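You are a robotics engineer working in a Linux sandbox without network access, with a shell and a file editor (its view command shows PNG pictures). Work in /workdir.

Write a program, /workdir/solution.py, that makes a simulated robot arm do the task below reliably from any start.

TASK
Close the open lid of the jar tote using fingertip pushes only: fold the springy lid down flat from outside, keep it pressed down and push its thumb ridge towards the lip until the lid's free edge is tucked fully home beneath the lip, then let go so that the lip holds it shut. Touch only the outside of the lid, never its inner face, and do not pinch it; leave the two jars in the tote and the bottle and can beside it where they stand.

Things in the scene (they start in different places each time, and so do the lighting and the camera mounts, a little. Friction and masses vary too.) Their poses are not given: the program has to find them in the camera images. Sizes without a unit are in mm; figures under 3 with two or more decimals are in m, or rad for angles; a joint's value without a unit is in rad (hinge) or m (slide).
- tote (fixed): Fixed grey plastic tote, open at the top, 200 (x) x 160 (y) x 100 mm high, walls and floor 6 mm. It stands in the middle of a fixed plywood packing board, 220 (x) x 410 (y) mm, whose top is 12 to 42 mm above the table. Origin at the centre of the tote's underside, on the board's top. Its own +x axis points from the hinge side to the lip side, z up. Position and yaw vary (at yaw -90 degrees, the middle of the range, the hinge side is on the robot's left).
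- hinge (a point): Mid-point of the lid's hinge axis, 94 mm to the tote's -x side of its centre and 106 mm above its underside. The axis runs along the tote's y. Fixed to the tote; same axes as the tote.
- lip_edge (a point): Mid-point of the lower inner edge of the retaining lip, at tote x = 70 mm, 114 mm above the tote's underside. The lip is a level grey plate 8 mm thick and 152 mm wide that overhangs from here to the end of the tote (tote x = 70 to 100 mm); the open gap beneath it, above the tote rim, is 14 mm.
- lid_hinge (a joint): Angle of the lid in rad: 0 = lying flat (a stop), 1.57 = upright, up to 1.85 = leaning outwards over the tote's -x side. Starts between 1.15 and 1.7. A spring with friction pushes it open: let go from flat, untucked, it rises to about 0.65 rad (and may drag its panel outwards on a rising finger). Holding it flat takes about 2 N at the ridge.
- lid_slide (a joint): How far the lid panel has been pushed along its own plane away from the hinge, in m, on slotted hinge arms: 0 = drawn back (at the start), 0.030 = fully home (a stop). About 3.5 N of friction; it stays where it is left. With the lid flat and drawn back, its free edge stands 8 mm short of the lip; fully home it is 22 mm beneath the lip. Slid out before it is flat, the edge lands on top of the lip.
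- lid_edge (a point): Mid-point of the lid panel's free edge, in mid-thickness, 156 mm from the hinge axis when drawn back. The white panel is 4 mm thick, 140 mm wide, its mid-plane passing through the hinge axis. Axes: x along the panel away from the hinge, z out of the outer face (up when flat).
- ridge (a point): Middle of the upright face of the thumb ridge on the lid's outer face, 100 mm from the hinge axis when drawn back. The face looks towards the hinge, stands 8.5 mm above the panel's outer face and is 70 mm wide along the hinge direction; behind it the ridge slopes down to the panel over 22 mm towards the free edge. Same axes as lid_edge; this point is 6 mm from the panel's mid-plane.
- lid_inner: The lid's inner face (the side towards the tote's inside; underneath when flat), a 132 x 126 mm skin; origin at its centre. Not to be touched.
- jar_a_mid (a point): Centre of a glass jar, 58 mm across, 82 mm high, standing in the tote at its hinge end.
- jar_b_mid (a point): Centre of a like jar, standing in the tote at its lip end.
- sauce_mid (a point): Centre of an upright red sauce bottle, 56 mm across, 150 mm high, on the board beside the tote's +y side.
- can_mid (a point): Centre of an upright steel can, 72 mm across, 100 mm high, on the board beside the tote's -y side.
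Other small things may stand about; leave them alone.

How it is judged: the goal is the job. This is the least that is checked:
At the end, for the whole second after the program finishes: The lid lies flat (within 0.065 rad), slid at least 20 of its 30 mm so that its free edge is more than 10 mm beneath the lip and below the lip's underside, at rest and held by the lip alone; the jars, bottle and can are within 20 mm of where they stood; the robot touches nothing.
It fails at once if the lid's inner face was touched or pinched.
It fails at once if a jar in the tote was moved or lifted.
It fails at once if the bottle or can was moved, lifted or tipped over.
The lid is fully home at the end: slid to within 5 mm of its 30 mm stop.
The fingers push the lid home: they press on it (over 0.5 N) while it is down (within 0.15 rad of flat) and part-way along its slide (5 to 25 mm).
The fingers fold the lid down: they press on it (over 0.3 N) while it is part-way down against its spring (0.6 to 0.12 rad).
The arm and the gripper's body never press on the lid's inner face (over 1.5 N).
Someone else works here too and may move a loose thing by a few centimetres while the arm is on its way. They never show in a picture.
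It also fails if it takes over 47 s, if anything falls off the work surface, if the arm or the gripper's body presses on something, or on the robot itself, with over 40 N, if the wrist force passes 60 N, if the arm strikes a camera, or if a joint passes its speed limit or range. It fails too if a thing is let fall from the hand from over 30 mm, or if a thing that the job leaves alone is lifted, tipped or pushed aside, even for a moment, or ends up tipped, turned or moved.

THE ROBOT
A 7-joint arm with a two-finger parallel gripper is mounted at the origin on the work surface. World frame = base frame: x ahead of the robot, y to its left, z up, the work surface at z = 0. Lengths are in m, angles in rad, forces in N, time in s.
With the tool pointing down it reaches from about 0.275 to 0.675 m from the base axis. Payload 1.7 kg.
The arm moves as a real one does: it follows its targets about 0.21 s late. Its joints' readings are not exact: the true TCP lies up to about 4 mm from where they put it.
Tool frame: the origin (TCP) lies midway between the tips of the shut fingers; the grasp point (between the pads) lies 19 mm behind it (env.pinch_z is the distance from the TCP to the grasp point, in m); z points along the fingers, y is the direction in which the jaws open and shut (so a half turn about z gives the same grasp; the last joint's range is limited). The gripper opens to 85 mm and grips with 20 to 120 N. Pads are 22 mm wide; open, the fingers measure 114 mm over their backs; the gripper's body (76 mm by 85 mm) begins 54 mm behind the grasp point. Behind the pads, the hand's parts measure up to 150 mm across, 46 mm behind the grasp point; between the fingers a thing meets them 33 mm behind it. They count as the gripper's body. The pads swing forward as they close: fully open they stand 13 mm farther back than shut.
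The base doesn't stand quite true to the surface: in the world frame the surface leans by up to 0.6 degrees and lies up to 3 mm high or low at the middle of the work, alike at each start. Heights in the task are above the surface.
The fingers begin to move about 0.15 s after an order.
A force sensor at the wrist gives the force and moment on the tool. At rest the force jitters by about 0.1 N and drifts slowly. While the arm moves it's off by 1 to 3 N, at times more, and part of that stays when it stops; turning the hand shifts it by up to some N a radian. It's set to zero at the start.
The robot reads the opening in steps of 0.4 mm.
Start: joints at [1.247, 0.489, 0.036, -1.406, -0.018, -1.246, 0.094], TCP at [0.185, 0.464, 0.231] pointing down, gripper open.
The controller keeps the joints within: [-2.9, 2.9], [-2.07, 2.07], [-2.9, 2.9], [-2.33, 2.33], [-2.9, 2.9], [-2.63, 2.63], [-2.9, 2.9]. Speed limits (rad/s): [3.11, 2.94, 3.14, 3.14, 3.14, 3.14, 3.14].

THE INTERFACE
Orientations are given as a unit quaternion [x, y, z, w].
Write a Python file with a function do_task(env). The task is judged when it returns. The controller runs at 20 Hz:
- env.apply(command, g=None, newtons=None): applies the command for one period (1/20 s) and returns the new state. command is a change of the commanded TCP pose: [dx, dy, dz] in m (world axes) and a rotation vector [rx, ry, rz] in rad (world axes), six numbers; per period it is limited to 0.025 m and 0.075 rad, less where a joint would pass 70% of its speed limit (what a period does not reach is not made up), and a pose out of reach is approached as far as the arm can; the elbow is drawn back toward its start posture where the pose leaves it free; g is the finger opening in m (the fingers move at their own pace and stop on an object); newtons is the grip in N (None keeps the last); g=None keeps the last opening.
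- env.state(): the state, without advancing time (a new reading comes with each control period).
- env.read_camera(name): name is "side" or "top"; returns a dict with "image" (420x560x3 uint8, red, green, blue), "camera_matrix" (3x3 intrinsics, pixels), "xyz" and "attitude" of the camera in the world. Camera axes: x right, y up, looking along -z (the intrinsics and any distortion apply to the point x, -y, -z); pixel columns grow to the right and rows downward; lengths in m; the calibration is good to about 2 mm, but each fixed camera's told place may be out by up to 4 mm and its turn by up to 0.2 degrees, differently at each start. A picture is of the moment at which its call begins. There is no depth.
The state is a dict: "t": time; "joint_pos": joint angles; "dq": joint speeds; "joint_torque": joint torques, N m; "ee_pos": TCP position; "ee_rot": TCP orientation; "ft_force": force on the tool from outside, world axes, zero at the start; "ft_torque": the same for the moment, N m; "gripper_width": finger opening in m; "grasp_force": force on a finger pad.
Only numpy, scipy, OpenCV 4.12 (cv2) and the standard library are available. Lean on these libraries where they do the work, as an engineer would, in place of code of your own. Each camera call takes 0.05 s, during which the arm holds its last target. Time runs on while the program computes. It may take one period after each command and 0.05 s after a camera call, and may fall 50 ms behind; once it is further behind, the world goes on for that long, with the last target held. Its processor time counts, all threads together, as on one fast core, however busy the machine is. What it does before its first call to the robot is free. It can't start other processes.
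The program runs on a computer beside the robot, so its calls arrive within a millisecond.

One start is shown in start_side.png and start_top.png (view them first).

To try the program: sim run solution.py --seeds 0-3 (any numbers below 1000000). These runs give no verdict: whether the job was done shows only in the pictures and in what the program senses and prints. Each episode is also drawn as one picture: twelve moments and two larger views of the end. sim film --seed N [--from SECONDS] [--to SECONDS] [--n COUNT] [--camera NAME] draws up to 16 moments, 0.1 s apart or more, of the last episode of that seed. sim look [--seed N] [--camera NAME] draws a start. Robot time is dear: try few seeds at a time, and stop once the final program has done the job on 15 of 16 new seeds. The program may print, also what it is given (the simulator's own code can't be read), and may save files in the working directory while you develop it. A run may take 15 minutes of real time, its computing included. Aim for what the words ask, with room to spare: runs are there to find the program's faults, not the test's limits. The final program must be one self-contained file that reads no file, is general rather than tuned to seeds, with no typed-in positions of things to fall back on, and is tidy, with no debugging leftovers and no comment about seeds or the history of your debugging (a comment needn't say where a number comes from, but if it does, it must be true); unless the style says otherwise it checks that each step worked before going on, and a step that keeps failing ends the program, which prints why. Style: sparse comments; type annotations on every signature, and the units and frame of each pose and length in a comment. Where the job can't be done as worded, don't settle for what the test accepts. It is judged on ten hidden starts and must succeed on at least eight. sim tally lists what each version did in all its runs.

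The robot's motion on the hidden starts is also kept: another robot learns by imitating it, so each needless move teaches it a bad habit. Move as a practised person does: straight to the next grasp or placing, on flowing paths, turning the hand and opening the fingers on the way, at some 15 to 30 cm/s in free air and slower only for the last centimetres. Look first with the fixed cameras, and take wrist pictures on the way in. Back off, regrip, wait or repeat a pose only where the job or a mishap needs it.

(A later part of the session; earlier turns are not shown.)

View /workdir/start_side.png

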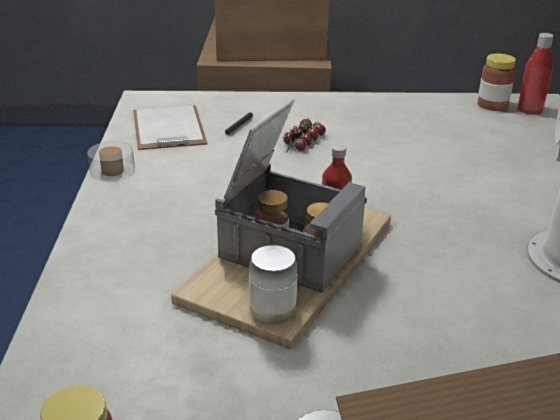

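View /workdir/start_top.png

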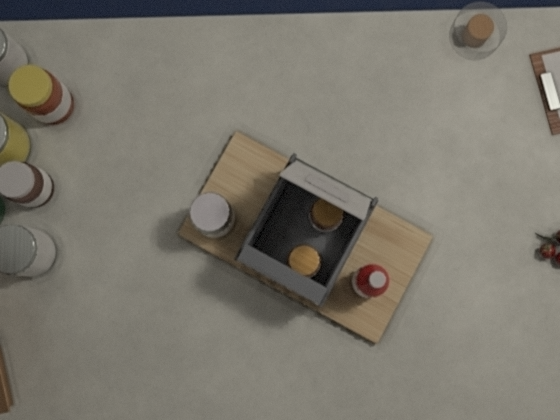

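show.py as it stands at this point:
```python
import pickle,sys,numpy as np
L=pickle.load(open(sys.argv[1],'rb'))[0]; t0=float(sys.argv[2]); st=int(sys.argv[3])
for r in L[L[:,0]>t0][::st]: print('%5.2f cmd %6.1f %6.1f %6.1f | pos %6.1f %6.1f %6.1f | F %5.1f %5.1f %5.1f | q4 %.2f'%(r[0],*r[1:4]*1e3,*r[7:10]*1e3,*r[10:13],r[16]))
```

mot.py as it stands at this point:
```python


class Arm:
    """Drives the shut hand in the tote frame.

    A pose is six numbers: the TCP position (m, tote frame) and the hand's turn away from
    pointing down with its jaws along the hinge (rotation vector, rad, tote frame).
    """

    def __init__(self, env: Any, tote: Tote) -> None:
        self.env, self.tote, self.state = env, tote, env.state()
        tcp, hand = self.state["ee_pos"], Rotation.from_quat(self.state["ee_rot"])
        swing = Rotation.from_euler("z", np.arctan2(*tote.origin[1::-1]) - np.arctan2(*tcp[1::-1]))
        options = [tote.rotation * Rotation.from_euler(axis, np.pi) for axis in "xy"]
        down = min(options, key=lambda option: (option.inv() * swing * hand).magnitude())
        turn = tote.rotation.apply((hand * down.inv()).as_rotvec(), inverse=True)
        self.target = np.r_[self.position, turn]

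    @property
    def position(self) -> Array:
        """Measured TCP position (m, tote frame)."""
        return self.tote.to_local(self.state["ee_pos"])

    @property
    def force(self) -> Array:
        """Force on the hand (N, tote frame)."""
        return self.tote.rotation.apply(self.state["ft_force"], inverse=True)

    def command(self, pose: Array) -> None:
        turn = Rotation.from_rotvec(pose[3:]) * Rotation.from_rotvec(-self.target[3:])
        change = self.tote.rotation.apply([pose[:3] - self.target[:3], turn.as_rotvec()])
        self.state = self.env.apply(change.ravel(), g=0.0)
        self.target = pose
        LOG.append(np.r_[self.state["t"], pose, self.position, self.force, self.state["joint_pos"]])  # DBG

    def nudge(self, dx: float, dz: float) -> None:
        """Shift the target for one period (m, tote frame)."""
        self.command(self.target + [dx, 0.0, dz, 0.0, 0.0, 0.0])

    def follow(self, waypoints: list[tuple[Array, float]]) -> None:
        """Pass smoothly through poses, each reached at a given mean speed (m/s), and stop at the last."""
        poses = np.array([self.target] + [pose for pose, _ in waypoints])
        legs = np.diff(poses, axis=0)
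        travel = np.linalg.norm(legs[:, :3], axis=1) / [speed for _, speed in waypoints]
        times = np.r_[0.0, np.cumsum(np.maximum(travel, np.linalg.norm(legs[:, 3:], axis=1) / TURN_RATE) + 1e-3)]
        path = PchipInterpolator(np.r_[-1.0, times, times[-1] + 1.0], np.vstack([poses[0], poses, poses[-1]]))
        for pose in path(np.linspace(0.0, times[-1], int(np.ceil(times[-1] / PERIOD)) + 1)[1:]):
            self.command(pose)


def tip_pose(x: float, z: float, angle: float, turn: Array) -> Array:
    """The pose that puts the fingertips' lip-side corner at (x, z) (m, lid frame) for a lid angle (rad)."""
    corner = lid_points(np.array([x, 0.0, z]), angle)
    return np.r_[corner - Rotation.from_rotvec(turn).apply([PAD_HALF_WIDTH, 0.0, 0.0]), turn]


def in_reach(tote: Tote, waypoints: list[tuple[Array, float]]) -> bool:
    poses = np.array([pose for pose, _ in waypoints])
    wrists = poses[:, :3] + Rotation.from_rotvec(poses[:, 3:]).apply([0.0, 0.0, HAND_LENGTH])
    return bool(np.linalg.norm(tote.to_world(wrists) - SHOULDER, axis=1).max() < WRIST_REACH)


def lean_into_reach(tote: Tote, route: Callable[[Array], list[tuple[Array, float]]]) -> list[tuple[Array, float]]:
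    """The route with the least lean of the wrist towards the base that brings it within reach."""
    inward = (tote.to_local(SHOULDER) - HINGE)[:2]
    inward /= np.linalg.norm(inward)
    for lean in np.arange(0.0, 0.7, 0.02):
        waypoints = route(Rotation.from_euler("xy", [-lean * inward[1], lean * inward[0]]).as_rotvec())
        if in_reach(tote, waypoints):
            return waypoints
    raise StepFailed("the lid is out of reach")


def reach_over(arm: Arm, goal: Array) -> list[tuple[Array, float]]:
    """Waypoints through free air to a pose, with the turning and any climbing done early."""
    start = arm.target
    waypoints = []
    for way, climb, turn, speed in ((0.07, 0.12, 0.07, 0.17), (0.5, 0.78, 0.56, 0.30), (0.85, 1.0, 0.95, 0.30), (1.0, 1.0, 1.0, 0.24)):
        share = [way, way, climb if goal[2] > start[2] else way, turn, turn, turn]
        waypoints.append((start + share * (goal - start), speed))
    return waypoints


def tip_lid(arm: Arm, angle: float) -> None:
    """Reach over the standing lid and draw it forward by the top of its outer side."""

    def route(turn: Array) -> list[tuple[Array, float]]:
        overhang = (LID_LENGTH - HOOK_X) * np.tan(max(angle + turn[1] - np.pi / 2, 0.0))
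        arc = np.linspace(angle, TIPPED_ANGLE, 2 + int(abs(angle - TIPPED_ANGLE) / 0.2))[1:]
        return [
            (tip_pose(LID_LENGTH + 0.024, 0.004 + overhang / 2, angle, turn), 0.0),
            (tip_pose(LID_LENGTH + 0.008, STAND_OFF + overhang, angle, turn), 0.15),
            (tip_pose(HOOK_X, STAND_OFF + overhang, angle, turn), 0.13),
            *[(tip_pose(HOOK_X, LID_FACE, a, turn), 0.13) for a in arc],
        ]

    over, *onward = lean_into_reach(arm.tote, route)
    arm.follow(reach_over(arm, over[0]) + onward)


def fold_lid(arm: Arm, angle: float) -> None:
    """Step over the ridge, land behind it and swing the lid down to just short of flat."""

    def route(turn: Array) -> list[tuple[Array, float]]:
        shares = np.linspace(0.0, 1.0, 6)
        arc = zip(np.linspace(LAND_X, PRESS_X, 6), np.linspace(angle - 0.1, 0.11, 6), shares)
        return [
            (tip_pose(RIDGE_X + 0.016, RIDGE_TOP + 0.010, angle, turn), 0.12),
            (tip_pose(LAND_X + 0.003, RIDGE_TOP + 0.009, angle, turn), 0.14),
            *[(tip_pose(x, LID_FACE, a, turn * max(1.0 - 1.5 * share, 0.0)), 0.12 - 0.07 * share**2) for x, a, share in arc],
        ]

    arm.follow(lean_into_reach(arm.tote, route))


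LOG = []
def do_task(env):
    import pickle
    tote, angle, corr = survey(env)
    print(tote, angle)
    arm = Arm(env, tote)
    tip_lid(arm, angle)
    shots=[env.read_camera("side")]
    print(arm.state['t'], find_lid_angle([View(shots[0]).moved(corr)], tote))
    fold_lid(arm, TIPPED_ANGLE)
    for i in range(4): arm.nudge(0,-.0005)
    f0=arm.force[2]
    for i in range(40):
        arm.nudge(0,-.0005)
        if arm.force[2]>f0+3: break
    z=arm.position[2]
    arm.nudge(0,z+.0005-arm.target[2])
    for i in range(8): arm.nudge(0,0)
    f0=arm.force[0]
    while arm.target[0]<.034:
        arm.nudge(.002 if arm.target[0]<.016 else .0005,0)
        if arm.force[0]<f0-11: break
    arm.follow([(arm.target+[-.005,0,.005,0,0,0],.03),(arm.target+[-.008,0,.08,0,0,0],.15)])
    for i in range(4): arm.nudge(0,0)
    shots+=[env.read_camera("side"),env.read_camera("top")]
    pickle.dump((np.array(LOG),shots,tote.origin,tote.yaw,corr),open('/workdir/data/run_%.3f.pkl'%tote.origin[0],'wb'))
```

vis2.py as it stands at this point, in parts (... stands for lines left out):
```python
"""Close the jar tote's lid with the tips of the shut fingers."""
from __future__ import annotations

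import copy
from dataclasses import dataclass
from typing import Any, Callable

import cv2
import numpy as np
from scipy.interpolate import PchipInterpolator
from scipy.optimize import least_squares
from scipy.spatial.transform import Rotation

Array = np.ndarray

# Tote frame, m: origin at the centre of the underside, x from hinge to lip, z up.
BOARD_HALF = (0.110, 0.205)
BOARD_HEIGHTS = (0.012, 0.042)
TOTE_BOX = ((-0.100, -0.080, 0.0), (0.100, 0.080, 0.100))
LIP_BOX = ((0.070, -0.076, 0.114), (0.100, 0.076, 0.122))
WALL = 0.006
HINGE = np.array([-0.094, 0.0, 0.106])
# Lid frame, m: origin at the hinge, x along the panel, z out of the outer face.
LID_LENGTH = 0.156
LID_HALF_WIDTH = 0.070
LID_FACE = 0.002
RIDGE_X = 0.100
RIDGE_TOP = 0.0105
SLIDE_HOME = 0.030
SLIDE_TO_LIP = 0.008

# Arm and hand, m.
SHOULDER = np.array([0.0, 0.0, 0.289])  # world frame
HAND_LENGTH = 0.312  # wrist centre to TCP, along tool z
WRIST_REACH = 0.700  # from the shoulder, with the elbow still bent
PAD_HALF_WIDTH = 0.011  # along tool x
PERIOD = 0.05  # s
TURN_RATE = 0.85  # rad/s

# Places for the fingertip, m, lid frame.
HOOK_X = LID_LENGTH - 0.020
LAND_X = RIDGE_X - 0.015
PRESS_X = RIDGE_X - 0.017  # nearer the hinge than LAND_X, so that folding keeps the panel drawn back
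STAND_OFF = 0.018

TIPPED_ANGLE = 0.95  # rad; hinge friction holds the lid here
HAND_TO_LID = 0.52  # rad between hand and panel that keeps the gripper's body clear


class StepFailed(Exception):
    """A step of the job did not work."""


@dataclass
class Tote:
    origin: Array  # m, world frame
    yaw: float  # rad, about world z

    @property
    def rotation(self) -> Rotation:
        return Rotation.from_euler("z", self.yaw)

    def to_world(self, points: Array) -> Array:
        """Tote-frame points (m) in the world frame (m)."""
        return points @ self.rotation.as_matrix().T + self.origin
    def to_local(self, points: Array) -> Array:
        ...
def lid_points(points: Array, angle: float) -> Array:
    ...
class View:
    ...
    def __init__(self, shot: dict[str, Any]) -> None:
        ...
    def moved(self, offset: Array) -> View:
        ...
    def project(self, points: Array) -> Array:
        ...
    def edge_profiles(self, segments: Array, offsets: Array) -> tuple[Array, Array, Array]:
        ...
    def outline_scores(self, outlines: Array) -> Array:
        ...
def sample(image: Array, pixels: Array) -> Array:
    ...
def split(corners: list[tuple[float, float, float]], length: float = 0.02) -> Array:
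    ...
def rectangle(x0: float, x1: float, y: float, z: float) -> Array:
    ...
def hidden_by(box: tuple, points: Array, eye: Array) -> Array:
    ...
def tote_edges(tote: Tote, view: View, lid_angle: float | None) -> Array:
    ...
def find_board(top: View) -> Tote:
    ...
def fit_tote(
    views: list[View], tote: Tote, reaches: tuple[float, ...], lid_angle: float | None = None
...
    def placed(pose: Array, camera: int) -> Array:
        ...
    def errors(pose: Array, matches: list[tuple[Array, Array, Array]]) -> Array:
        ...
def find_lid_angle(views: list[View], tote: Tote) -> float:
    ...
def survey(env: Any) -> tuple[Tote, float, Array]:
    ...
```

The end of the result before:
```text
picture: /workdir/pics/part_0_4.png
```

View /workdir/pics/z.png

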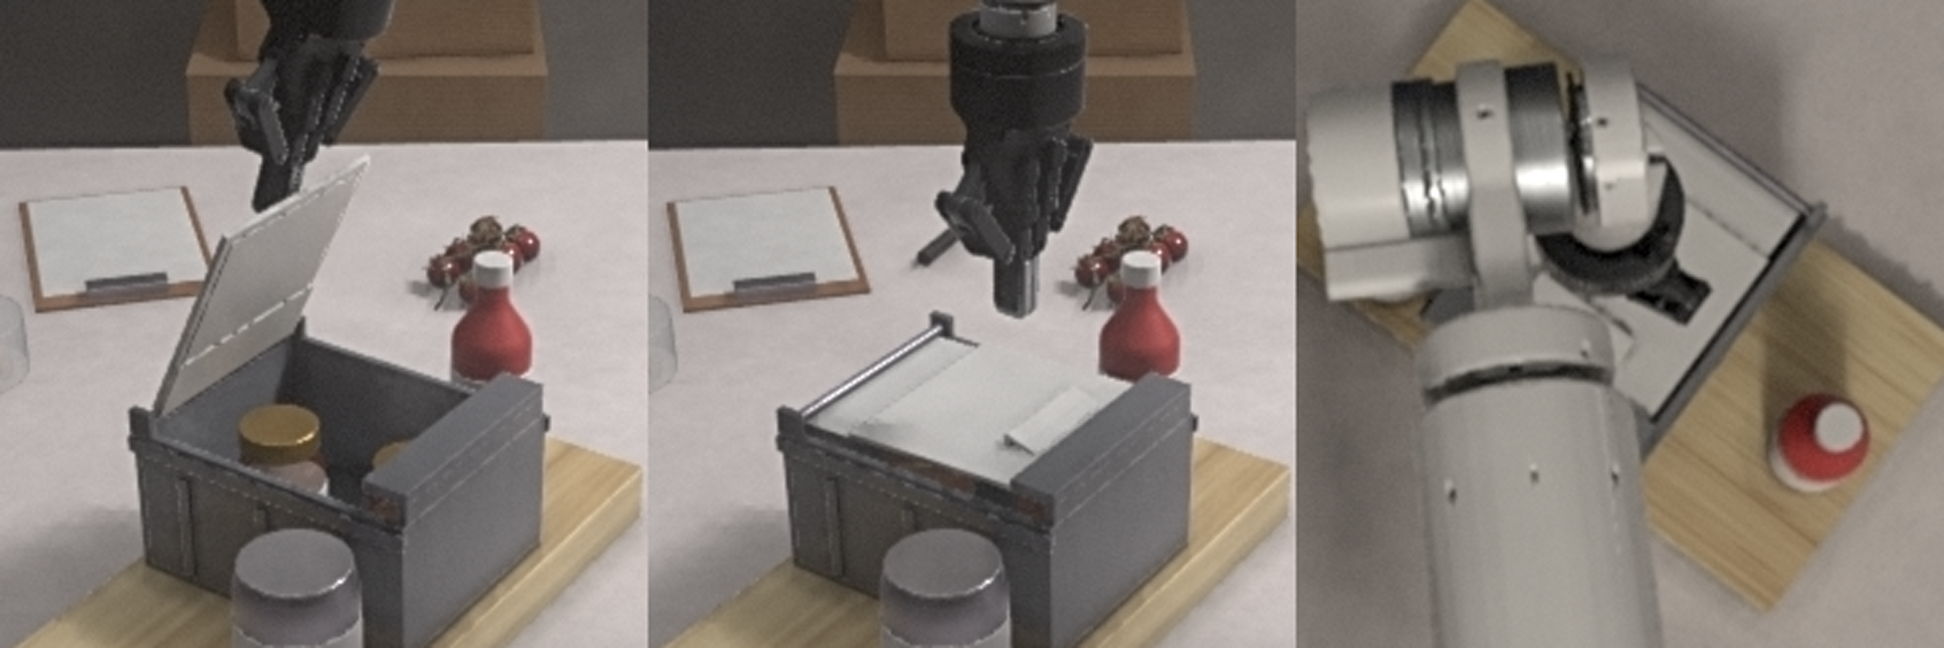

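```bash
cd /workdir; python3 - <<'E'
import re
v=open('vis2.py').read(); m=open('mot.py').read()
m=m[:m.index('def tip_lid')]+'''def tipping_route(angle: float, turn: Array) -> Route:
    """Over the free edge of a lid standing at angle (rad), then forward against the top of its outer side."""
    overhang = (LID_LENGTH - HOOK_X) * np.tan(max(angle + turn[1] - np.pi / 2, 0.0))  # m
    return [
        (tip_pose(LID_LENGTH + 0.024, 0.004 + overhang / 2, angle, turn), 0.24),
        (tip_pose(LID_LENGTH + 0.008, STAND_OFF + overhang, angle, turn), 0.15),
        (tip_pose(HOOK_X, STAND_OFF + overhang, angle, turn), 0.13),
        *[
            (tip_pose(HOOK_X, LID_FACE, angle + share * (TIPPED_ANGLE - angle), turn * (1.0 - share**2)), 0.13)
            for share in (1 / 3, 2 / 3, 1.0)
        ],
    ]


def folding_route(angle: float, turn: Array) -> Route:
    """Over the ridge of a lid standing at angle (rad), onto the panel behind it and down to nearly flat."""
    shares = np.linspace(0.0, 1.0, 6)
    arc = zip(shares, np.linspace(LAND_X, PRESS_X, 6), np.linspace(angle - 0.1, NEARLY_FLAT, 6))
    return [
        (tip_pose(RIDGE_X + 0.016, RIDGE_TOP + 0.014, angle, turn), 0.13),
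        (tip_pose(LAND_X + 0.003, RIDGE_TOP + 0.013, angle, turn), 0.14),
        *[(tip_pose(x, LID_FACE, a, turn * max(1.0 - 1.25 * share, 0.0)), 0.12 - 0.06 * share**2) for share, x, a in arc],
    ]


def direct_route(angle: float) -> Route:
    """Fold in one stroke, with the hand pitched towards a lid standing at angle (rad)."""
    turn = np.array([0.0, min(np.pi / 2 - HAND_TO_LID - angle, 0.0), 0.0])
    return tipping_route(angle, turn)[:2] + folding_route(angle, turn)


def tip_lid(arm: Arm, angle: float, look: Callable[[], View]) -> None:
    """Draw the lid forward from angle (rad) until the hand can get in behind the ridge."""
    for _ in range(ATTEMPTS):
        arm.follow(with_approach(arm, lean_into_reach(arm.tote, partial(tipping_route, angle))))
        angle = find_lid_angle([look()], arm.tote)
        if angle < TIPPED_ANGLE + 0.35:  # the arm lags, so the lid is still moving in the picture
            return
        rise = np.array([0.0, 0.0, 0.075, 0.0, 0.0, 0.0])  # m, tote frame
        arm.follow([(arm.target + rise, 0.15)])
    raise StepFailed("the lid does not tip forward")


def press_flat(arm: Arm, resting: Array) -> float:
    """Press the lid onto its stop; gives the TCP height there (m, tote frame)."""
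    flat = HINGE[2] + LID_FACE  # m, tote frame
    while arm.target[2] > flat - TOUCH_RANGE - 0.005:
        arm.nudge(0.0, -CREEP * PERIOD)
        load = arm.force[2] - resting[2]
        if load > FLAT_FORCE and arm.position[2] < flat + TOUCH_RANGE + 0.008:
            return arm.position[2] + load / STOP_STIFFNESS
    raise StepFailed("the lid's flat stop was not felt")


def draw_back(arm: Arm, resting: Array) -> None:
    """Drag a pressed panel towards the hinge, so that its edge comes off the top of the lip."""
    end = arm.target[0] - SLIDE_HOME - 0.005  # m, tote frame
    while arm.target[0] > end:
        shortfall = DRAG_FORCE - (arm.force[2] - resting[2])
        arm.nudge(-1.5 * CREEP * PERIOD, -0.25 * shortfall / STOP_STIFFNESS)


def push_home(arm: Arm, flat: float, resting: Array) -> None:
    """Push the ridge to the slide's stop, holding the TCP at the height flat (m, tote frame)."""
    home = HINGE[0] + RIDGE_X + SLIDE_HOME - PAD_HALF_WIDTH  # TCP x, m, tote frame
    arm.nudge(0.0, flat - arm.target[2])
    speed = 0.0
    while arm.target[0] < home + TOUCH_RANGE + 0.006:
        speed = min(speed + 0.008, np.interp(home - arm.target[0], [0.004, 0.012], [CREEP, SLIDE_SPEED]))
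        arm.nudge(speed * PERIOD, 0.0)
        short = home - arm.position[0]
        if resting[0] - arm.force[0] > HOME_FORCE and short < SLIDE_HOME:
            if short > TOUCH_RANGE:
                raise StepFailed(f"the lid jammed {1000 * short:.0f} mm short of home")
            return
    raise StepFailed("the slide's stop was not felt")


def let_go(arm: Arm) -> None:
    """Ease back off the ridge and lift clear."""
    here = np.r_[arm.position, arm.target[3:]]
    moves = [((-0.006, 0.003), 0.035), ((-0.009, 0.014), 0.08), ((-0.014, 0.075), 0.16)]  # x, z in m, tote frame; m/s
    arm.follow([(here + [x, 0.0, z, 0.0, 0.0, 0.0], speed) for (x, z), speed in moves], guarded=False)
    for _ in range(LAG_PERIODS):
        arm.nudge(0.0, 0.0)


def lid_is_shut(side: View, tote: Tote) -> bool:
    """Whether the white lid covers the camera's side of the opening, which is otherwise darker than the lip."""

    def whiteness(xs: tuple[float, float], ys: Array, z: float) -> float:
        patch = np.stack(np.meshgrid(np.linspace(*xs, 12), np.linspace(*ys, 12), [z]), axis=-1)  # m, tote frame
        return np.median(sample(side.image, side.project(tote.to_world(patch))).min(axis=-1))

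    near = np.sign(tote.to_local(side.centre)[1]) * np.array([0.01, 0.06])
    return whiteness((-0.02, 0.03), near, 0.112) > 1.1 * whiteness((0.076, 0.094), near, LIP_BOX[1][2])


def close_lid(env: Any) -> None:
    tote, angle, correction = survey(env)
    arm = Arm(env, tote)

    def look() -> View:
        return View(env.read_camera("side")).moved(correction)

    from_tipped = lean_into_reach(tote, partial(folding_route, TIPPED_ANGLE))
    route = with_approach(arm, direct_route(angle))
    if not in_reach(tote, route):
        tip_lid(arm, angle, look)
        route = from_tipped

    for attempt in range(ATTEMPTS):
        try:
            arm.follow(route)
            resting = np.mean(arm.recent_forces, axis=0)
            if attempt > 0:
                press_flat(arm, resting)
                draw_back(arm, resting)
            push_home(arm, press_flat(arm, resting), resting)
        except StepFailed as failure:
            print(f"Attempt {attempt + 1}: {failure}.")
            let_go(arm)
        else:
            let_go(arm)
            if lid_is_shut(look(), tote):
                return
            print(f"Attempt {attempt + 1}: the lid sprang open.")
        route = from_tipped
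    raise StepFailed(f"the lid is not tucked home after {ATTEMPTS} attempts")


def do_task(env: Any) -> None:
    try:
        close_lid(env)
    except StepFailed as failure:
        print(f"Stopped: {failure}.")
    else:
        print("The lid is shut and held by the lip.")
'''
a=m.index('def reach_over'); b=m.index('def tipping_route')
m=m[:a]+'''def with_approach(arm: Arm, route: Route) -> Route:
    """The route led in through free air, with the turning and any climbing done early."""
    start, goal = arm.target, route[0][0]
    approach = []
    for way, climb, turn, speed in ((0.07, 0.12, 0.07, 0.17), (0.5, 0.78, 0.56, 0.29), (0.85, 1.0, 0.95, 0.29)):
        share = [way, way, climb if goal[2] > start[2] else way, turn, turn, turn]
        approach.append((start + share * (goal - start), speed))
    return approach + route


'''+m[b:]
m=m.replace('list[tuple[Array, float]]','Route')
m=m.replace('''np.r_[self.position, turn]
''','''np.r_[self.position, turn]
        self.recent_forces: deque[Array] = deque(maxlen=5)
''')
m=m.replace('def command(self, pose: Array) -> None:','def command(self, pose: Array, guarded: bool = True) -> None:')
m=m.replace('''        self.target = pose
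''','''        self.target = pose
        self.recent_forces.append(self.force)
        if guarded and np.linalg.norm(self.force) > FORCE_LIMIT:
            raise StepFailed("the hand met an unexpected resistance")
''')
m=m.replace('waypoints: Route) -> None:','waypoints: Route, guarded: bool = True) -> None:').replace('            self.command(pose)','            self.command(pose, guarded)')
v=v.replace('Array = np.ndarray\n','Array = np.ndarray\nRoute = list[tuple[Array, float]]  # poses (see Arm), each with the mean speed towards it in m/s\n')
v=v.replace('from dataclasses import dataclass\n','from collections import deque\nfrom dataclasses import dataclass\nfrom functools import partial\n').replace('SLIDE_TO_LIP = 0.008\n','')
v=v.replace('PERIOD = 0.05  # s\n','PERIOD = 0.05  # s\nLAG_PERIODS = 4\n')
v=v.replace('''body clear
''','''body clear
NEARLY_FLAT = 0.12  # rad

CREEP = 0.015  # m/s
SLIDE_SPEED = 0.05  # m/s
TOUCH_RANGE = 0.010  # m by which a stop may lie off where the cameras put it
STOP_STIFFNESS = 5000.0  # N/m
FLAT_FORCE = 4.5  # N
DRAG_FORCE = 9.0  # N
HOME_FORCE = 10.0  # N
FORCE_LIMIT = 32.0  # N
ATTEMPTS = 3
''')
s=re.sub(r'.*# DBG\n','',v+m)
open('solution.py','w').write(s)
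E
cat > hook.py <<'E'

# ---- development instrumentation
import pickle
LOG=[];SH=[];INFO={}
_c=Arm.command
def _cmd(self,pose,guarded=True):
    INFO['arm']=self
    try: _c(self,pose,guarded)
    finally: LOG.append(np.r_[self.state["t"], pose, self.position, self.force, self.state["joint_pos"]])
Arm.command=_cmd
def wrap(n,f):
    g=globals()[n]
    def w(*a):
        r=g(*a); f(a,r); return r
    globals()[n]=w
wrap('survey',lambda a,r:(INFO.update(s=r),print('tote',r[0].origin.round(4),round(np.degrees(r[0].yaw)),end=' ')))
wrap('fit_tote',lambda a,r:print('sh %.2f'%r[2],end=' '))
wrap('find_lid_angle',lambda a,r:print('lid %.2f'%r,end=' '))
wrap('press_flat',lambda a,r:print('flat %+.1f'%(r*1e3-108),'rest',a[1].round(1),end=' '))
wrap('push_home',lambda a,r:print('home %+.1f dz %+.1f'%(a[0].position[0]*1e3-25,(a[0].position[2]-a[1])*1e3),end=' '))
_d=do_task
class P:
    def __init__(s,e): s.e=e; s.apply=e.apply; s.state=e.state
    def read_camera(s,n): r=s.e.read_camera(n); SH.append(r); return r
def do_task(env):
    _d(P(env)); t,a,c=INFO['s']; print('elbow %.2f'%np.array(LOG)[:,16].max())
    pickle.dump((np.array(LOG),SH,t.origin,t.yaw,c,a),open('/workdir/data/run_%.4f.pkl'%t.origin[0],'wb'))
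E
rm data/run_*; cat solution.py hook.py > dev.py; sim run dev.py --seeds 0-3
```

```text
seed 0: ran (10.08 s, 0.08 s of it while the program computed)
  peaks (forces smoothed over 0.04 s; joint_speed as a share of its limit): {'wrist_N': 14.59, 'joint_speed': 0.26}
  printed:
    sh 0.78 lid 1.17 sh 0.82 lid 1.17 tote [ 0.57   -0.0627  0.0105] 138 lid 1.13 flat +1.0 rest [-3.   1.4  2. ] home -1.2 dz +0.4 The lid is shut and held by the lip.
    elbow -0.65
seed 1: ran (10.38 s, 0.08 s of it while the program computed)
  peaks (forces smoothed over 0.04 s; joint_speed as a share of its limit): {'wrist_N': 14.98, 'joint_speed': 0.26}
  printed:
    sh 0.60 lid 1.56 sh 0.71 lid 1.56 tote [0.5556 0.1316 0.017 ] 219 lid 1.19 flat -1.7 rest [ 1.3 -0.1  2.2] home +3.5 dz +0.4 The lid is shut and held by the lip.
    elbow -0.67
seed 2: ran (10.13 s, 0.08 s of it while the program computed)
  peaks (forces smoothed over 0.04 s; joint_speed as a share of its limit): {'wrist_N': 14.67, 'joint_speed': 0.28}
  printed:
    sh 0.73 lid 1.34 sh 0.82 lid 1.34 tote [ 0.5404 -0.056   0.0293] 145 lid 1.16 flat +5.8 rest [1.7 0.9 1.5] home +3.4 dz +0.4 The lid is shut and held by the lip.
    elbow -0.60
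seed 3: ran (9.63 s, 0.08 s of it while the program computed)
  peaks (forces smoothed over 0.04 s; joint_speed as a share of its limit): {'wrist_N': 14.6, 'joint_speed': 0.29}
  printed:
    sh 0.83 lid 1.16 sh 0.88 lid 1.16 tote [ 0.5182 -0.0763  0.035 ] 187 flat -0.3 rest [1.1 0.5 1.7] home -0.3 dz +0.3 The lid is shut and held by the lip.
    elbow -0.65
seed 0 drawn, picture: /workdir/pics/film_14_0.png
seed 1 drawn, picture: /workdir/pics/film_14_1.png
seed 2 drawn, picture: /workdir/pics/film_14_2.png
seed 3 drawn, picture: /workdir/pics/film_14_3.png
4 run
```

```bash
cd /workdir; sim film --seed 1 --from 2.2 --to 5.2 --n 16 --camera side; sim film --seed 3 --from 2.4 --to 4.6 --n 12 --camera side
cat > ana.py <<'E'
import pickle,glob,sys,os
from solution import *
import solution
fs=sorted(glob.glob('data/run_*'),key=os.path.getmtime)
T=[];PL=[]
def ratio(v,t):
    def w(xs,ys,z): return np.median(sample(v.image,v.project(t.to_world(np.stack(np.meshgrid(np.linspace(*xs,12),np.linspace(*ys,12),[z]),-1)))).min(-1))
    n=np.sign(t.to_local(v.centre)[1])*np.array([.01,.06]); return w((-.02,.03),n,.112)/w((.076,.094),n,.122)
for f in fs:
    L,S,o,y,c,a=pickle.load(open(f,'rb')); t=Tote(o,y); v=View(S[-1]).moved(c)
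    print(f,'open %.2f shut %.2f'%(ratio(View(S[1]).moved(c),t),ratio(v,t)))
    p=v.project(t.to_world(np.array([0,0,.1]))).astype(int)-80
    im=cv2.resize(S[-1]['image'][p[1]:p[1]+160,p[0]:p[0]+160,::-1],None,fx=3,fy=3,interpolation=cv2.INTER_CUBIC)
    for q in (v.project(t.to_world(lid_points(np.array([[.13,-.035,.0105],[.13,.035,.0105]]),.035)))-p+.5)*3: cv2.circle(im,tuple(q.astype(int)),2,(0,0,255),-1)
    T.append(im)
    pl=np.full((480,480,3),255,np.uint8); px=lambda P:np.c_[(P[:,0]+.14)*2200,(.31-P[:,2])*2200].astype(np.int32)
    C=L[:,7:10]+[.011,0,0]
    hi=(np.hypot(*(C-HINGE)[:,[0,2]].T)<.145)&(C[:,2]>.21); am=np.arctan2(*(C[hi]-HINGE)[:,[2,0]].T).min()-.015 if len(S)>3 else a
    for an in(a,am,0): cv2.polylines(pl,[px(lid_points(np.array([[0,0,.002],[.1,0,.002],[.1,0,.0105],[.122,0,.002],[.156,0,.002]]),an))],0,(0,0,0))
    for q in px(C): cv2.circle(pl,tuple(q),2,(0,0,255),-1)
    PL.append(pl)
if len(T)<=4: cv2.imwrite('pics/z.png',np.vstack([np.hstack(T),np.hstack(PL)]))
else:
    T+=[T[0]*0]*(-len(T)%4); cv2.imwrite('pics/z.png',np.vstack([np.hstack(T[i:i+4]) for i in range(0,len(T),4)]))
E
python3 ana.py; python3 show.py data/run_0.5556.pkl 5.4 1
```

View /workdir/pics/z.png

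```text
picture: /workdir/pics/part_1_1.png
picture: /workdir/pics/part_2_3.png
data/run_0.5182.pkl open 0.40 shut 1.66
data/run_0.5556.pkl open 0.36 shut 1.60
data/run_0.5700.pkl open 0.52 shut 1.85
data/run_0.5404.pkl open 0.53 shut 1.73
 5.43 cmd  -22.8    0.0  108.9 | pos  -22.8    0.2  112.1 | F   2.5  -0.6   2.0 | q4 -1.19
 5.48 cmd  -22.8    0.0  108.2 | pos  -22.8    0.2  111.3 | F   2.6  -0.8   2.2 | q4 -1.19
 5.53 cmd  -22.8    0.0  107.4 | pos  -22.8    0.2  110.5 | F   2.5  -0.5   2.4 | q4 -1.19
 5.58 cmd  -22.8    0.0  106.7 | pos  -22.8    0.2  109.7 | F   2.5  -0.6   2.2 | q4 -1.19
 5.63 cmd  -22.8    0.0  105.9 | pos  -22.8    0.2  109.0 | F   2.5  -0.7   2.2 | q4 -1.19
 5.68 cmd  -22.8    0.0  105.2 | pos  -22.8    0.1  108.2 | F   2.8  -0.6   2.0 | q4 -1.19
 5.73 cmd  -22.8    0.0  104.4 | pos  -22.8    0.1  107.5 | F   2.8  -0.8   2.2 | q4 -1.19
 5.78 cmd  -22.8    0.0  103.7 | pos  -22.8    0.1  106.7 | F   2.8  -0.5   2.1 | q4 -1.19
 5.83 cmd  -22.8    0.0  102.9 | pos  -22.8    0.1  105.9 | F   3.2  -0.4   2.4 | q4 -1.19
 5.88 cmd  -22.8    0.0  102.2 | pos  -22.7    0.2  105.3 | F   3.9  -1.0   6.3 | q4 -1.20
 5.93 cmd  -22.8    0.0  101.4 | pos  -22.8    0.2  104.8 | F   4.8  -1.6   9.7 | q4 -1.20
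 5.98 cmd  -22.8    0.0  106.3 | pos  -22.8    0.3  104.5 | F   6.0  -2.3  12.4 | q4 -1.20
 6.03 cmd  -22.4    0.0  106.3 | pos  -22.8    0.3  104.2 | F   5.8  -2.3  14.2 | q4 -1.20
 6.08 cmd  -21.6    0.0  106.3 | pos  -22.8    0.4  104.2 | F   6.5  -2.4  14.1 | q4 -1.20
 6.13 cmd  -20.4    0.0  106.3 | pos  -22.8    0.3  104.5 | F   5.2  -2.1  11.6 | q4 -1.20
 6.18 cmd  -18.8    0.0  106.3 | pos  -22.7    0.3  105.0 | F   3.3  -1.6   8.4 | q4 -1.20
 6.23 cmd  -16.8    0.0  106.3 | pos  -22.7    0.2  105.3 | F   0.1  -1.1   5.6 | q4 -1.20
 6.28 cmd  -14.4    0.0  106.3 | pos  -22.6    0.3  105.5 | F  -3.0  -0.6   3.8 | q4 -1.20
 6.33 cmd  -11.9    0.0  106.3 | pos  -21.8    0.1  105.6 | F  -3.0   0.0   3.1 | q4 -1.21
 6.38 cmd   -9.4    0.0  106.3 | pos  -19.9   -0.1  105.6 | F  -2.8   1.0   3.3 | q4 -1.21
 6.43 cmd   -6.9    0.0  106.3 | pos  -17.5   -0.4  105.6 | F  -3.3  -0.1   3.3 | q4 -1.22
 6.48 cmd   -4.4    0.0  106.3 | pos  -14.8   -0.5  105.7 | F  -2.0  -0.1   2.0 | q4 -1.23
 6.53 cmd   -1.9    0.0  106.3 | pos  -12.0   -0.4  105.8 | F  -1.4  -0.4   1.7 | q4 -1.24
 6.58 cmd    0.6    0.0  106.3 | pos   -9.2   -0.3  105.9 | F  -0.5  -0.6   1.6 | q4 -1.25
 6.63 cmd    3.1    0.0  106.3 | pos   -6.6   -0.2  106.0 | F  -0.3  -0.0   1.1 | q4 -1.26
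 6.68 cmd    5.6    0.0  106.3 | pos   -4.0   -0.1  106.0 | F   0.7  -0.2   0.8 | q4 -1.27
 6.73 cmd    8.1    0.0  106.3 | pos   -1.6   -0.1  106.1 | F   0.5   0.2   1.2 | q4 -1.28
 6.78 cmd   10.6    0.0  106.3 | pos    0.9   -0.0  106.1 | F   0.2  -0.8   0.5 | q4 -1.29
 6.83 cmd   13.1    0.0  106.3 | pos    2.7    0.0  106.3 | F  -3.0  -0.5  -0.6 | q4 -1.30
 6.88 cmd   15.5    0.0  106.3 | pos    4.7   -0.0  106.4 | F  -3.4  -0.0   0.1 | q4 -1.31
 6.93 cmd   17.5    0.0  106.3 | pos    7.3   -0.1  106.5 | F  -2.5  -0.6   0.3 | q4 -1.32
 6.98 cmd   19.0    0.0  106.3 | pos   10.0   -0.1  106.5 | F  -2.8  -0.1   0.3 | q4 -1.33
 7.03 cmd   20.2    0.0  106.3 | pos   12.5   -0.0  106.5 | F  -3.0  -0.1   0.3 | q4 -1.34
 7.08 cmd   21.1    0.0  106.3 | pos   14.7   -0.0  106.5 | F  -2.8  -0.4   0.5 | q4 -1.35
 7.13 cmd   21.9    0.0  106.3 | pos   16.6   -0.0  106.6 | F  -2.9  -1.0   0.7 | q4 -1.35
 7.18 cmd   22.6    0.0  106.3 | pos   18.1    0.0  106.6 | F  -2.5  -0.8  -0.1 | q4 -1.36
 7.23 cmd   23.4    0.0  106.3 | pos   19.4    0.0  106.6 | F  -2.6  -0.2   0.1 | q4 -1.36
 7.28 cmd   24.1    0.0  106.3 | pos   20.4    0.0  106.5 | F  -2.6  -0.0   0.7 | q4 -1.37
 7.33 cmd   24.9    0.0  106.3 | pos   21.3    0.0  106.4 | F  -2.6  -0.5   1.0 | q4 -1.37
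 7.38 cmd   25.6    0.0  106.3 | pos   22.2   -0.0  106.4 | F  -2.6  -0.5   1.0 | q4 -1.37
 7.43 cmd   26.4    0.0  106.3 | pos   23.1   -0.0  106.3 | F  -2.9  -0.4   1.1 | q4 -1.38
 7.48 cmd   27.1    0.0  106.3 | pos   23.9   -0.0  106.3 | F  -2.8  -0.5   1.0 | q4 -1.38
 7.53 cmd   27.9    0.0  106.3 | pos   24.7   -0.0  106.3 | F  -2.7  -0.5   0.7 | q4 -1.38
 7.58 cmd   28.6    0.0  106.3 | pos   25.5   -0.0  106.3 | F  -2.7  -0.6   0.9 | q4 -1.39
 7.63 cmd   29.4    0.0  106.3 | pos   26.3   -0.0  106.3 | F  -2.8  -0.6   0.7 | q4 -1.39
 7.68 cmd   30.1    0.0  106.3 | pos   27.0   -0.0  106.3 | F  -2.6  -0.1   0.8 | q4 -1.39
 7.73 cmd   30.9    0.0  106.3 | pos   27.8   -0.0  106.3 | F  -2.7  -0.5   1.1 | q4 -1.39
 7.78 cmd   31.6    0.0  106.3 | pos   28.5    0.0  106.3 | F  -5.6  -0.1   0.5 | q4 -1.40
 7.83 cmd   32.4    0.0  106.3 | pos   28.5    0.0  106.4 | F  -6.8  -0.6   0.2 | q4 -1.40
 7.88 cmd   33.1    0.0  106.3 | pos   28.5    0.0  106.6 | F  -8.6  -0.2  -0.3 | q4 -1.40
 7.93 cmd   33.9    0.0  106.3 | pos   28.5   -0.0  106.7 | F -10.3   0.1  -0.2 | q4 -1.40
 7.98 cmd   33.4   -0.0  106.4 | pos   28.5   -0.0  106.9 | F -12.2   0.2  -0.3 | q4 -1.40
 8.03 cmd   32.1   -0.0  106.6 | pos   28.6   -0.0  107.1 | F -13.8   0.1  -0.7 | q4 -1.41
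 8.08 cmd   30.3   -0.0  107.0 | pos   28.5   -0.0  107.3 | F -14.3   0.2  -0.6 | q4 -1.41
 8.13 cmd   28.2   -0.0  107.4 | pos   28.5   -0.0  107.4 | F -13.8   0.2  -0.5 | q4 -1.41
 8.18 cmd   26.1   -0.0  108.1 | pos   28.5    0.0  107.6 | F -11.9  -0.0  -0.8 | q4 -1.41
 8.23 cmd   24.1   -0.0  108.8 | pos   28.4    0.1  108.1 | F  -8.5  -0.7  -0.6 | q4 -1.40
 8.28 cmd   22.6   -0.0  109.7 | pos   28.3    0.2  108.4 | F  -4.1  -1.3   0.2 | q4 -1.40
 8.33 cmd   21.4   -0.0  111.8 | pos   28.2    0.3  108.5 | F   0.0  -1.2   0.3 | q4 -1.39
 8.38 cmd   20.4   -0.0  115.8 | pos   27.7    0.4  108.7 | F   1.6  -0.4   0.6 | q4 -1.39
 8.43 cmd   19.5   -0.0  120.6 | pos   26.3    0.7  109.4 | F   1.0  -0.3   0.1 | q4 -1.38
 8.48 cmd   18.7   -0.0  126.7 | pos   24.7    0.7  110.9 | F   0.3  -0.3  -0.9 | q4 -1.37
 8.53 cmd   17.9   -0.0  135.3 | pos   23.2    0.5  113.3 | F   0.9  -0.6  -0.6 | q4 -1.36
 8.58 cmd   17.0   -0.0  145.3 | pos   22.0    0.3  116.8 | F   0.3  -0.6  -1.0 | q4 -1.36
 8.63 cmd   16.2   -0.0  155.8 | pos   20.9    0.1  121.9 | F   0.6  -0.7  -0.7 | q4 -1.35
 8.68 cmd   15.5   -0.0  165.6 | pos   19.7   -0.1  128.8 | F   0.5  -0.3  -1.4 | q4 -1.33
 8.73 cmd   15.0   -0.0  173.9 | pos   18.5   -0.3  137.0 | F   0.5   0.4  -0.9 | q4 -1.32
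 8.78 cmd   14.6   -0.0  179.6 | pos   17.4   -0.3  146.1 | F   0.3   0.3  -0.6 | q4 -1.30
 8.83 cmd   14.5   -0.0  181.7 | pos   16.3   -0.2  155.4 | F   0.6   0.6   0.2 | q4 -1.29
 8.88 cmd   14.5   -0.0  181.7 | pos   15.4   -0.1  163.9 | F   1.3   0.2   0.3 | q4 -1.27
 8.93 cmd   14.5   -0.0  181.7 | pos   14.7    0.1  170.7 | F   1.1  -0.9  -0.2 | q4 -1.26
 8.98 cmd   14.5   -0.0  181.7 | pos   14.4    0.1  175.4 | F   0.9  -0.1   0.6 | q4 -1.25
 9.03 cmd   14.5   -0.0  181.7 | pos   14.3    0.1  178.0 | F   0.9   0.1   0.1 | q4 -1.25
```

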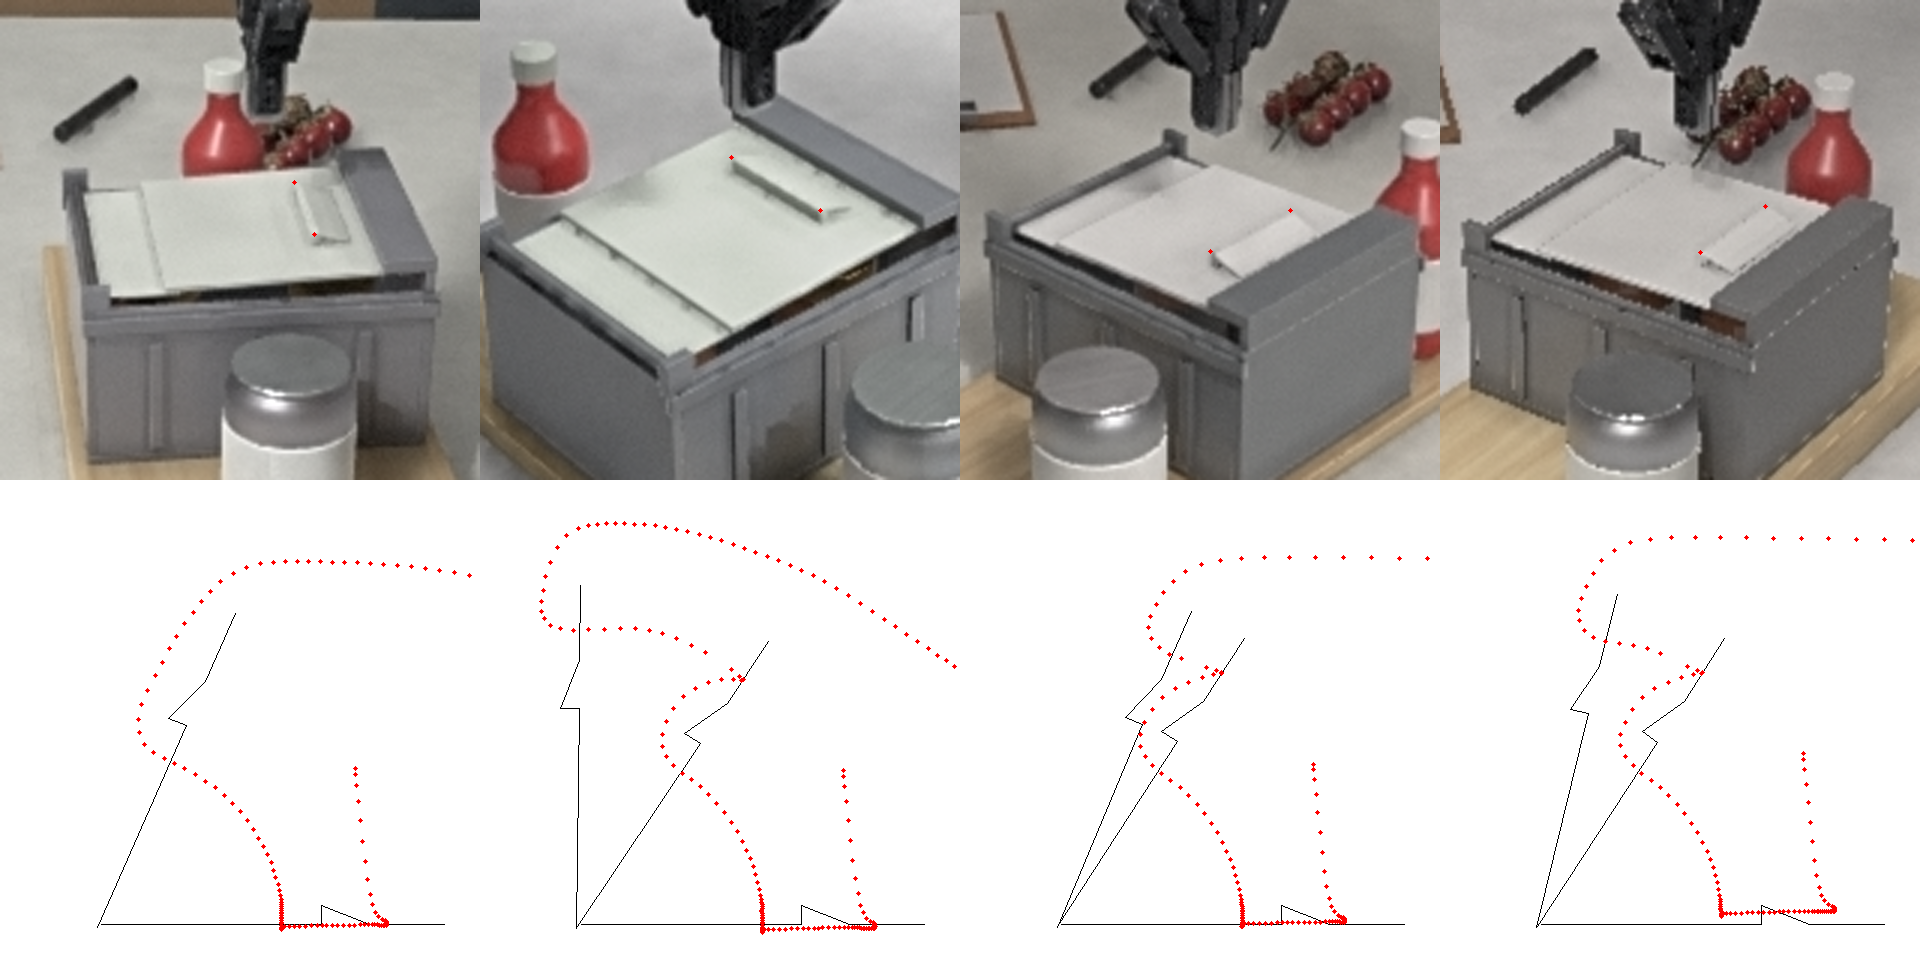

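View /workdir/pics/part_1_1.png

View /workdir/pics/part_2_3.png

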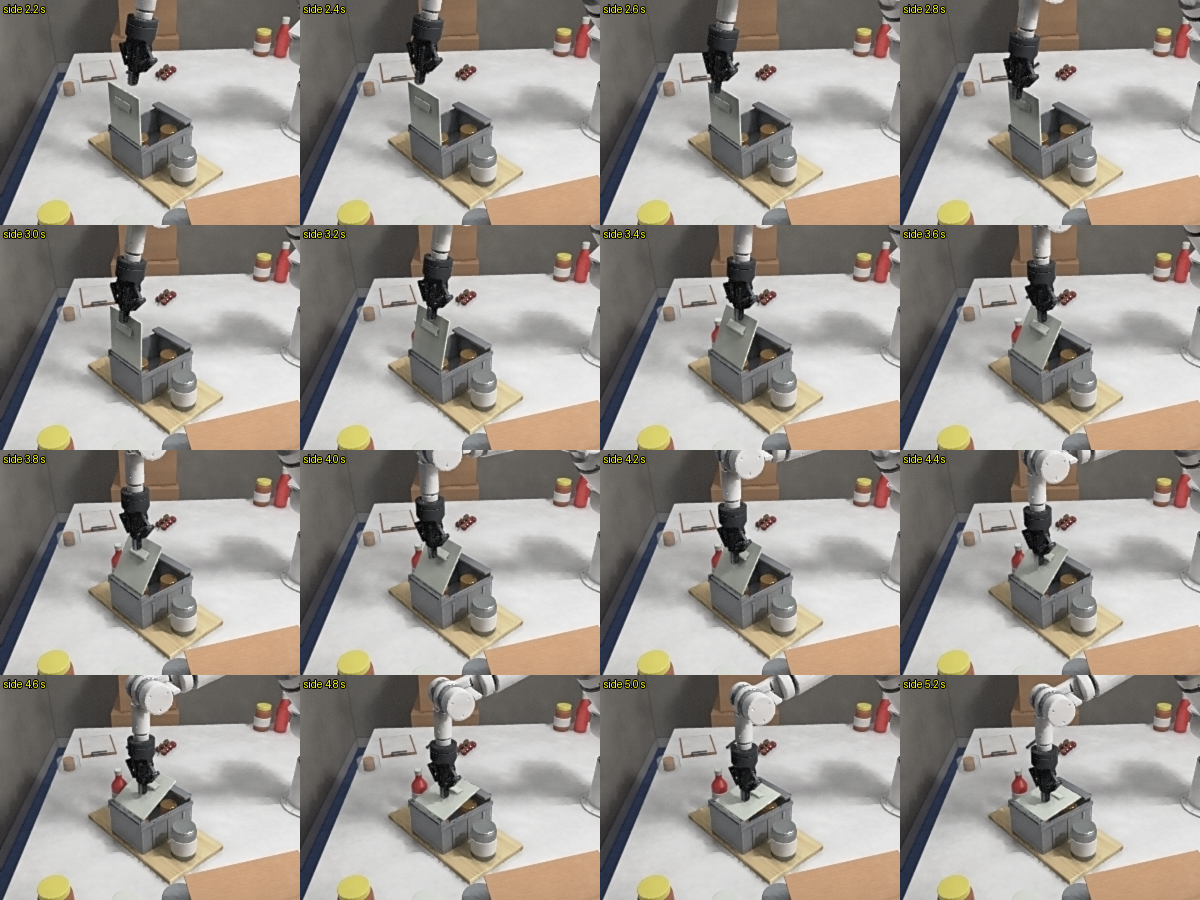

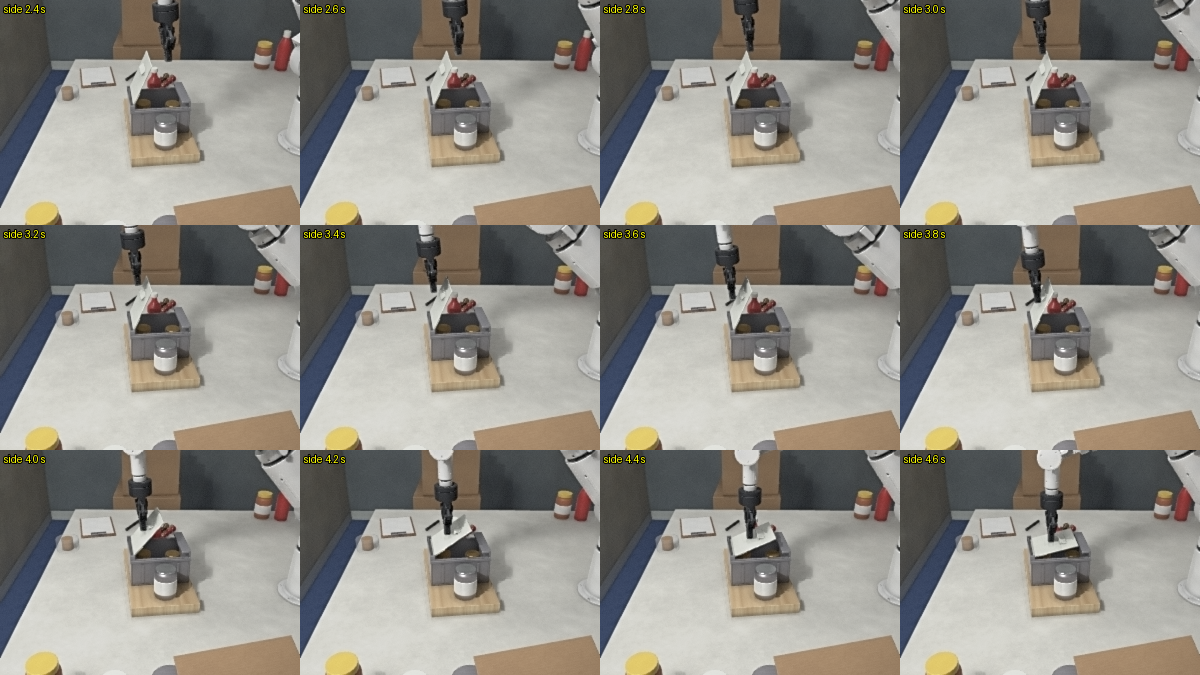

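```bash
cd /workdir; python3 - <<'E'
s=open('solution.py').read()
s=s.replace('''        angle = find_lid_angle([look()], arm.tote)
        if angle < TIPPED_ANGLE + 0.35:  # the arm lags, so the lid is still moving in the picture
''','''        x, _, z = arm.position - HINGE  # m, tote axes
        angle = find_lid_angle([look()], arm.tote)
        if angle < np.arctan2(z, x + PAD_HALF_WIDTH) + 0.18:
''')
open('solution.py','w').write(s)
E
rm data/run_*; cat solution.py hook.py > fault.py; cat >> fault.py <<'E'
_p=press_flat; N=[0]
def press_flat(arm,resting):
    z=_p(arm,resting); N[0]+=1
    if N[0]==1:
        z+=.012 if arm.tote.yaw<2.9 else .006
        arm.nudge(0,z-arm.target[2])
        for i in range(8): arm.nudge(0,0)
    return z
E
sim run fault.py --seeds 5-6
```

```text
seed 5: ran (9.0 s, 0.09 s of it while the program computed)
  peaks (forces smoothed over 0.04 s; joint_speed as a share of its limit): {'wrist_N': 60.49, 'joint_speed': 0.28}
  printed:
    sh 0.83 lid 1.46 sh 0.86 lid 1.46 tote [0.5838 0.0864 0.0249] 162 lid 1.13 flat +1.1 rest [-0.1 -0.4  1.4] home -2.8 dz +1.8 Stopped: the hand met an unexpected resistance.
    elbow -0.60
seed 6: ran (17.67 s, 0.07 s of it while the program computed)
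  peaks (forces smoothed over 0.04 s; joint_speed as a share of its limit): {'wrist_N': 36.38, 'joint_speed': 0.28}
  printed:
    sh 0.79 lid 1.50 sh 0.89 lid 1.50 tote [ 0.5586 -0.0455  0.0198] 169 lid 1.11 flat +1.8 rest [-0.3  1.3  1.6] Attempt 1: the lid jammed 23 mm short of home.
    flat +2.0 rest [-0.9  1.6  0.2] flat +2.8 rest [-0.9  1.6  0.2] home -0.7 dz +0.3 The lid is shut and held by the lip.
    elbow -0.62
seed 5 drawn, picture: /workdir/pics/film_16_5.png
seed 6 drawn, picture: /workdir/pics/film_16_6.png
2 run
```

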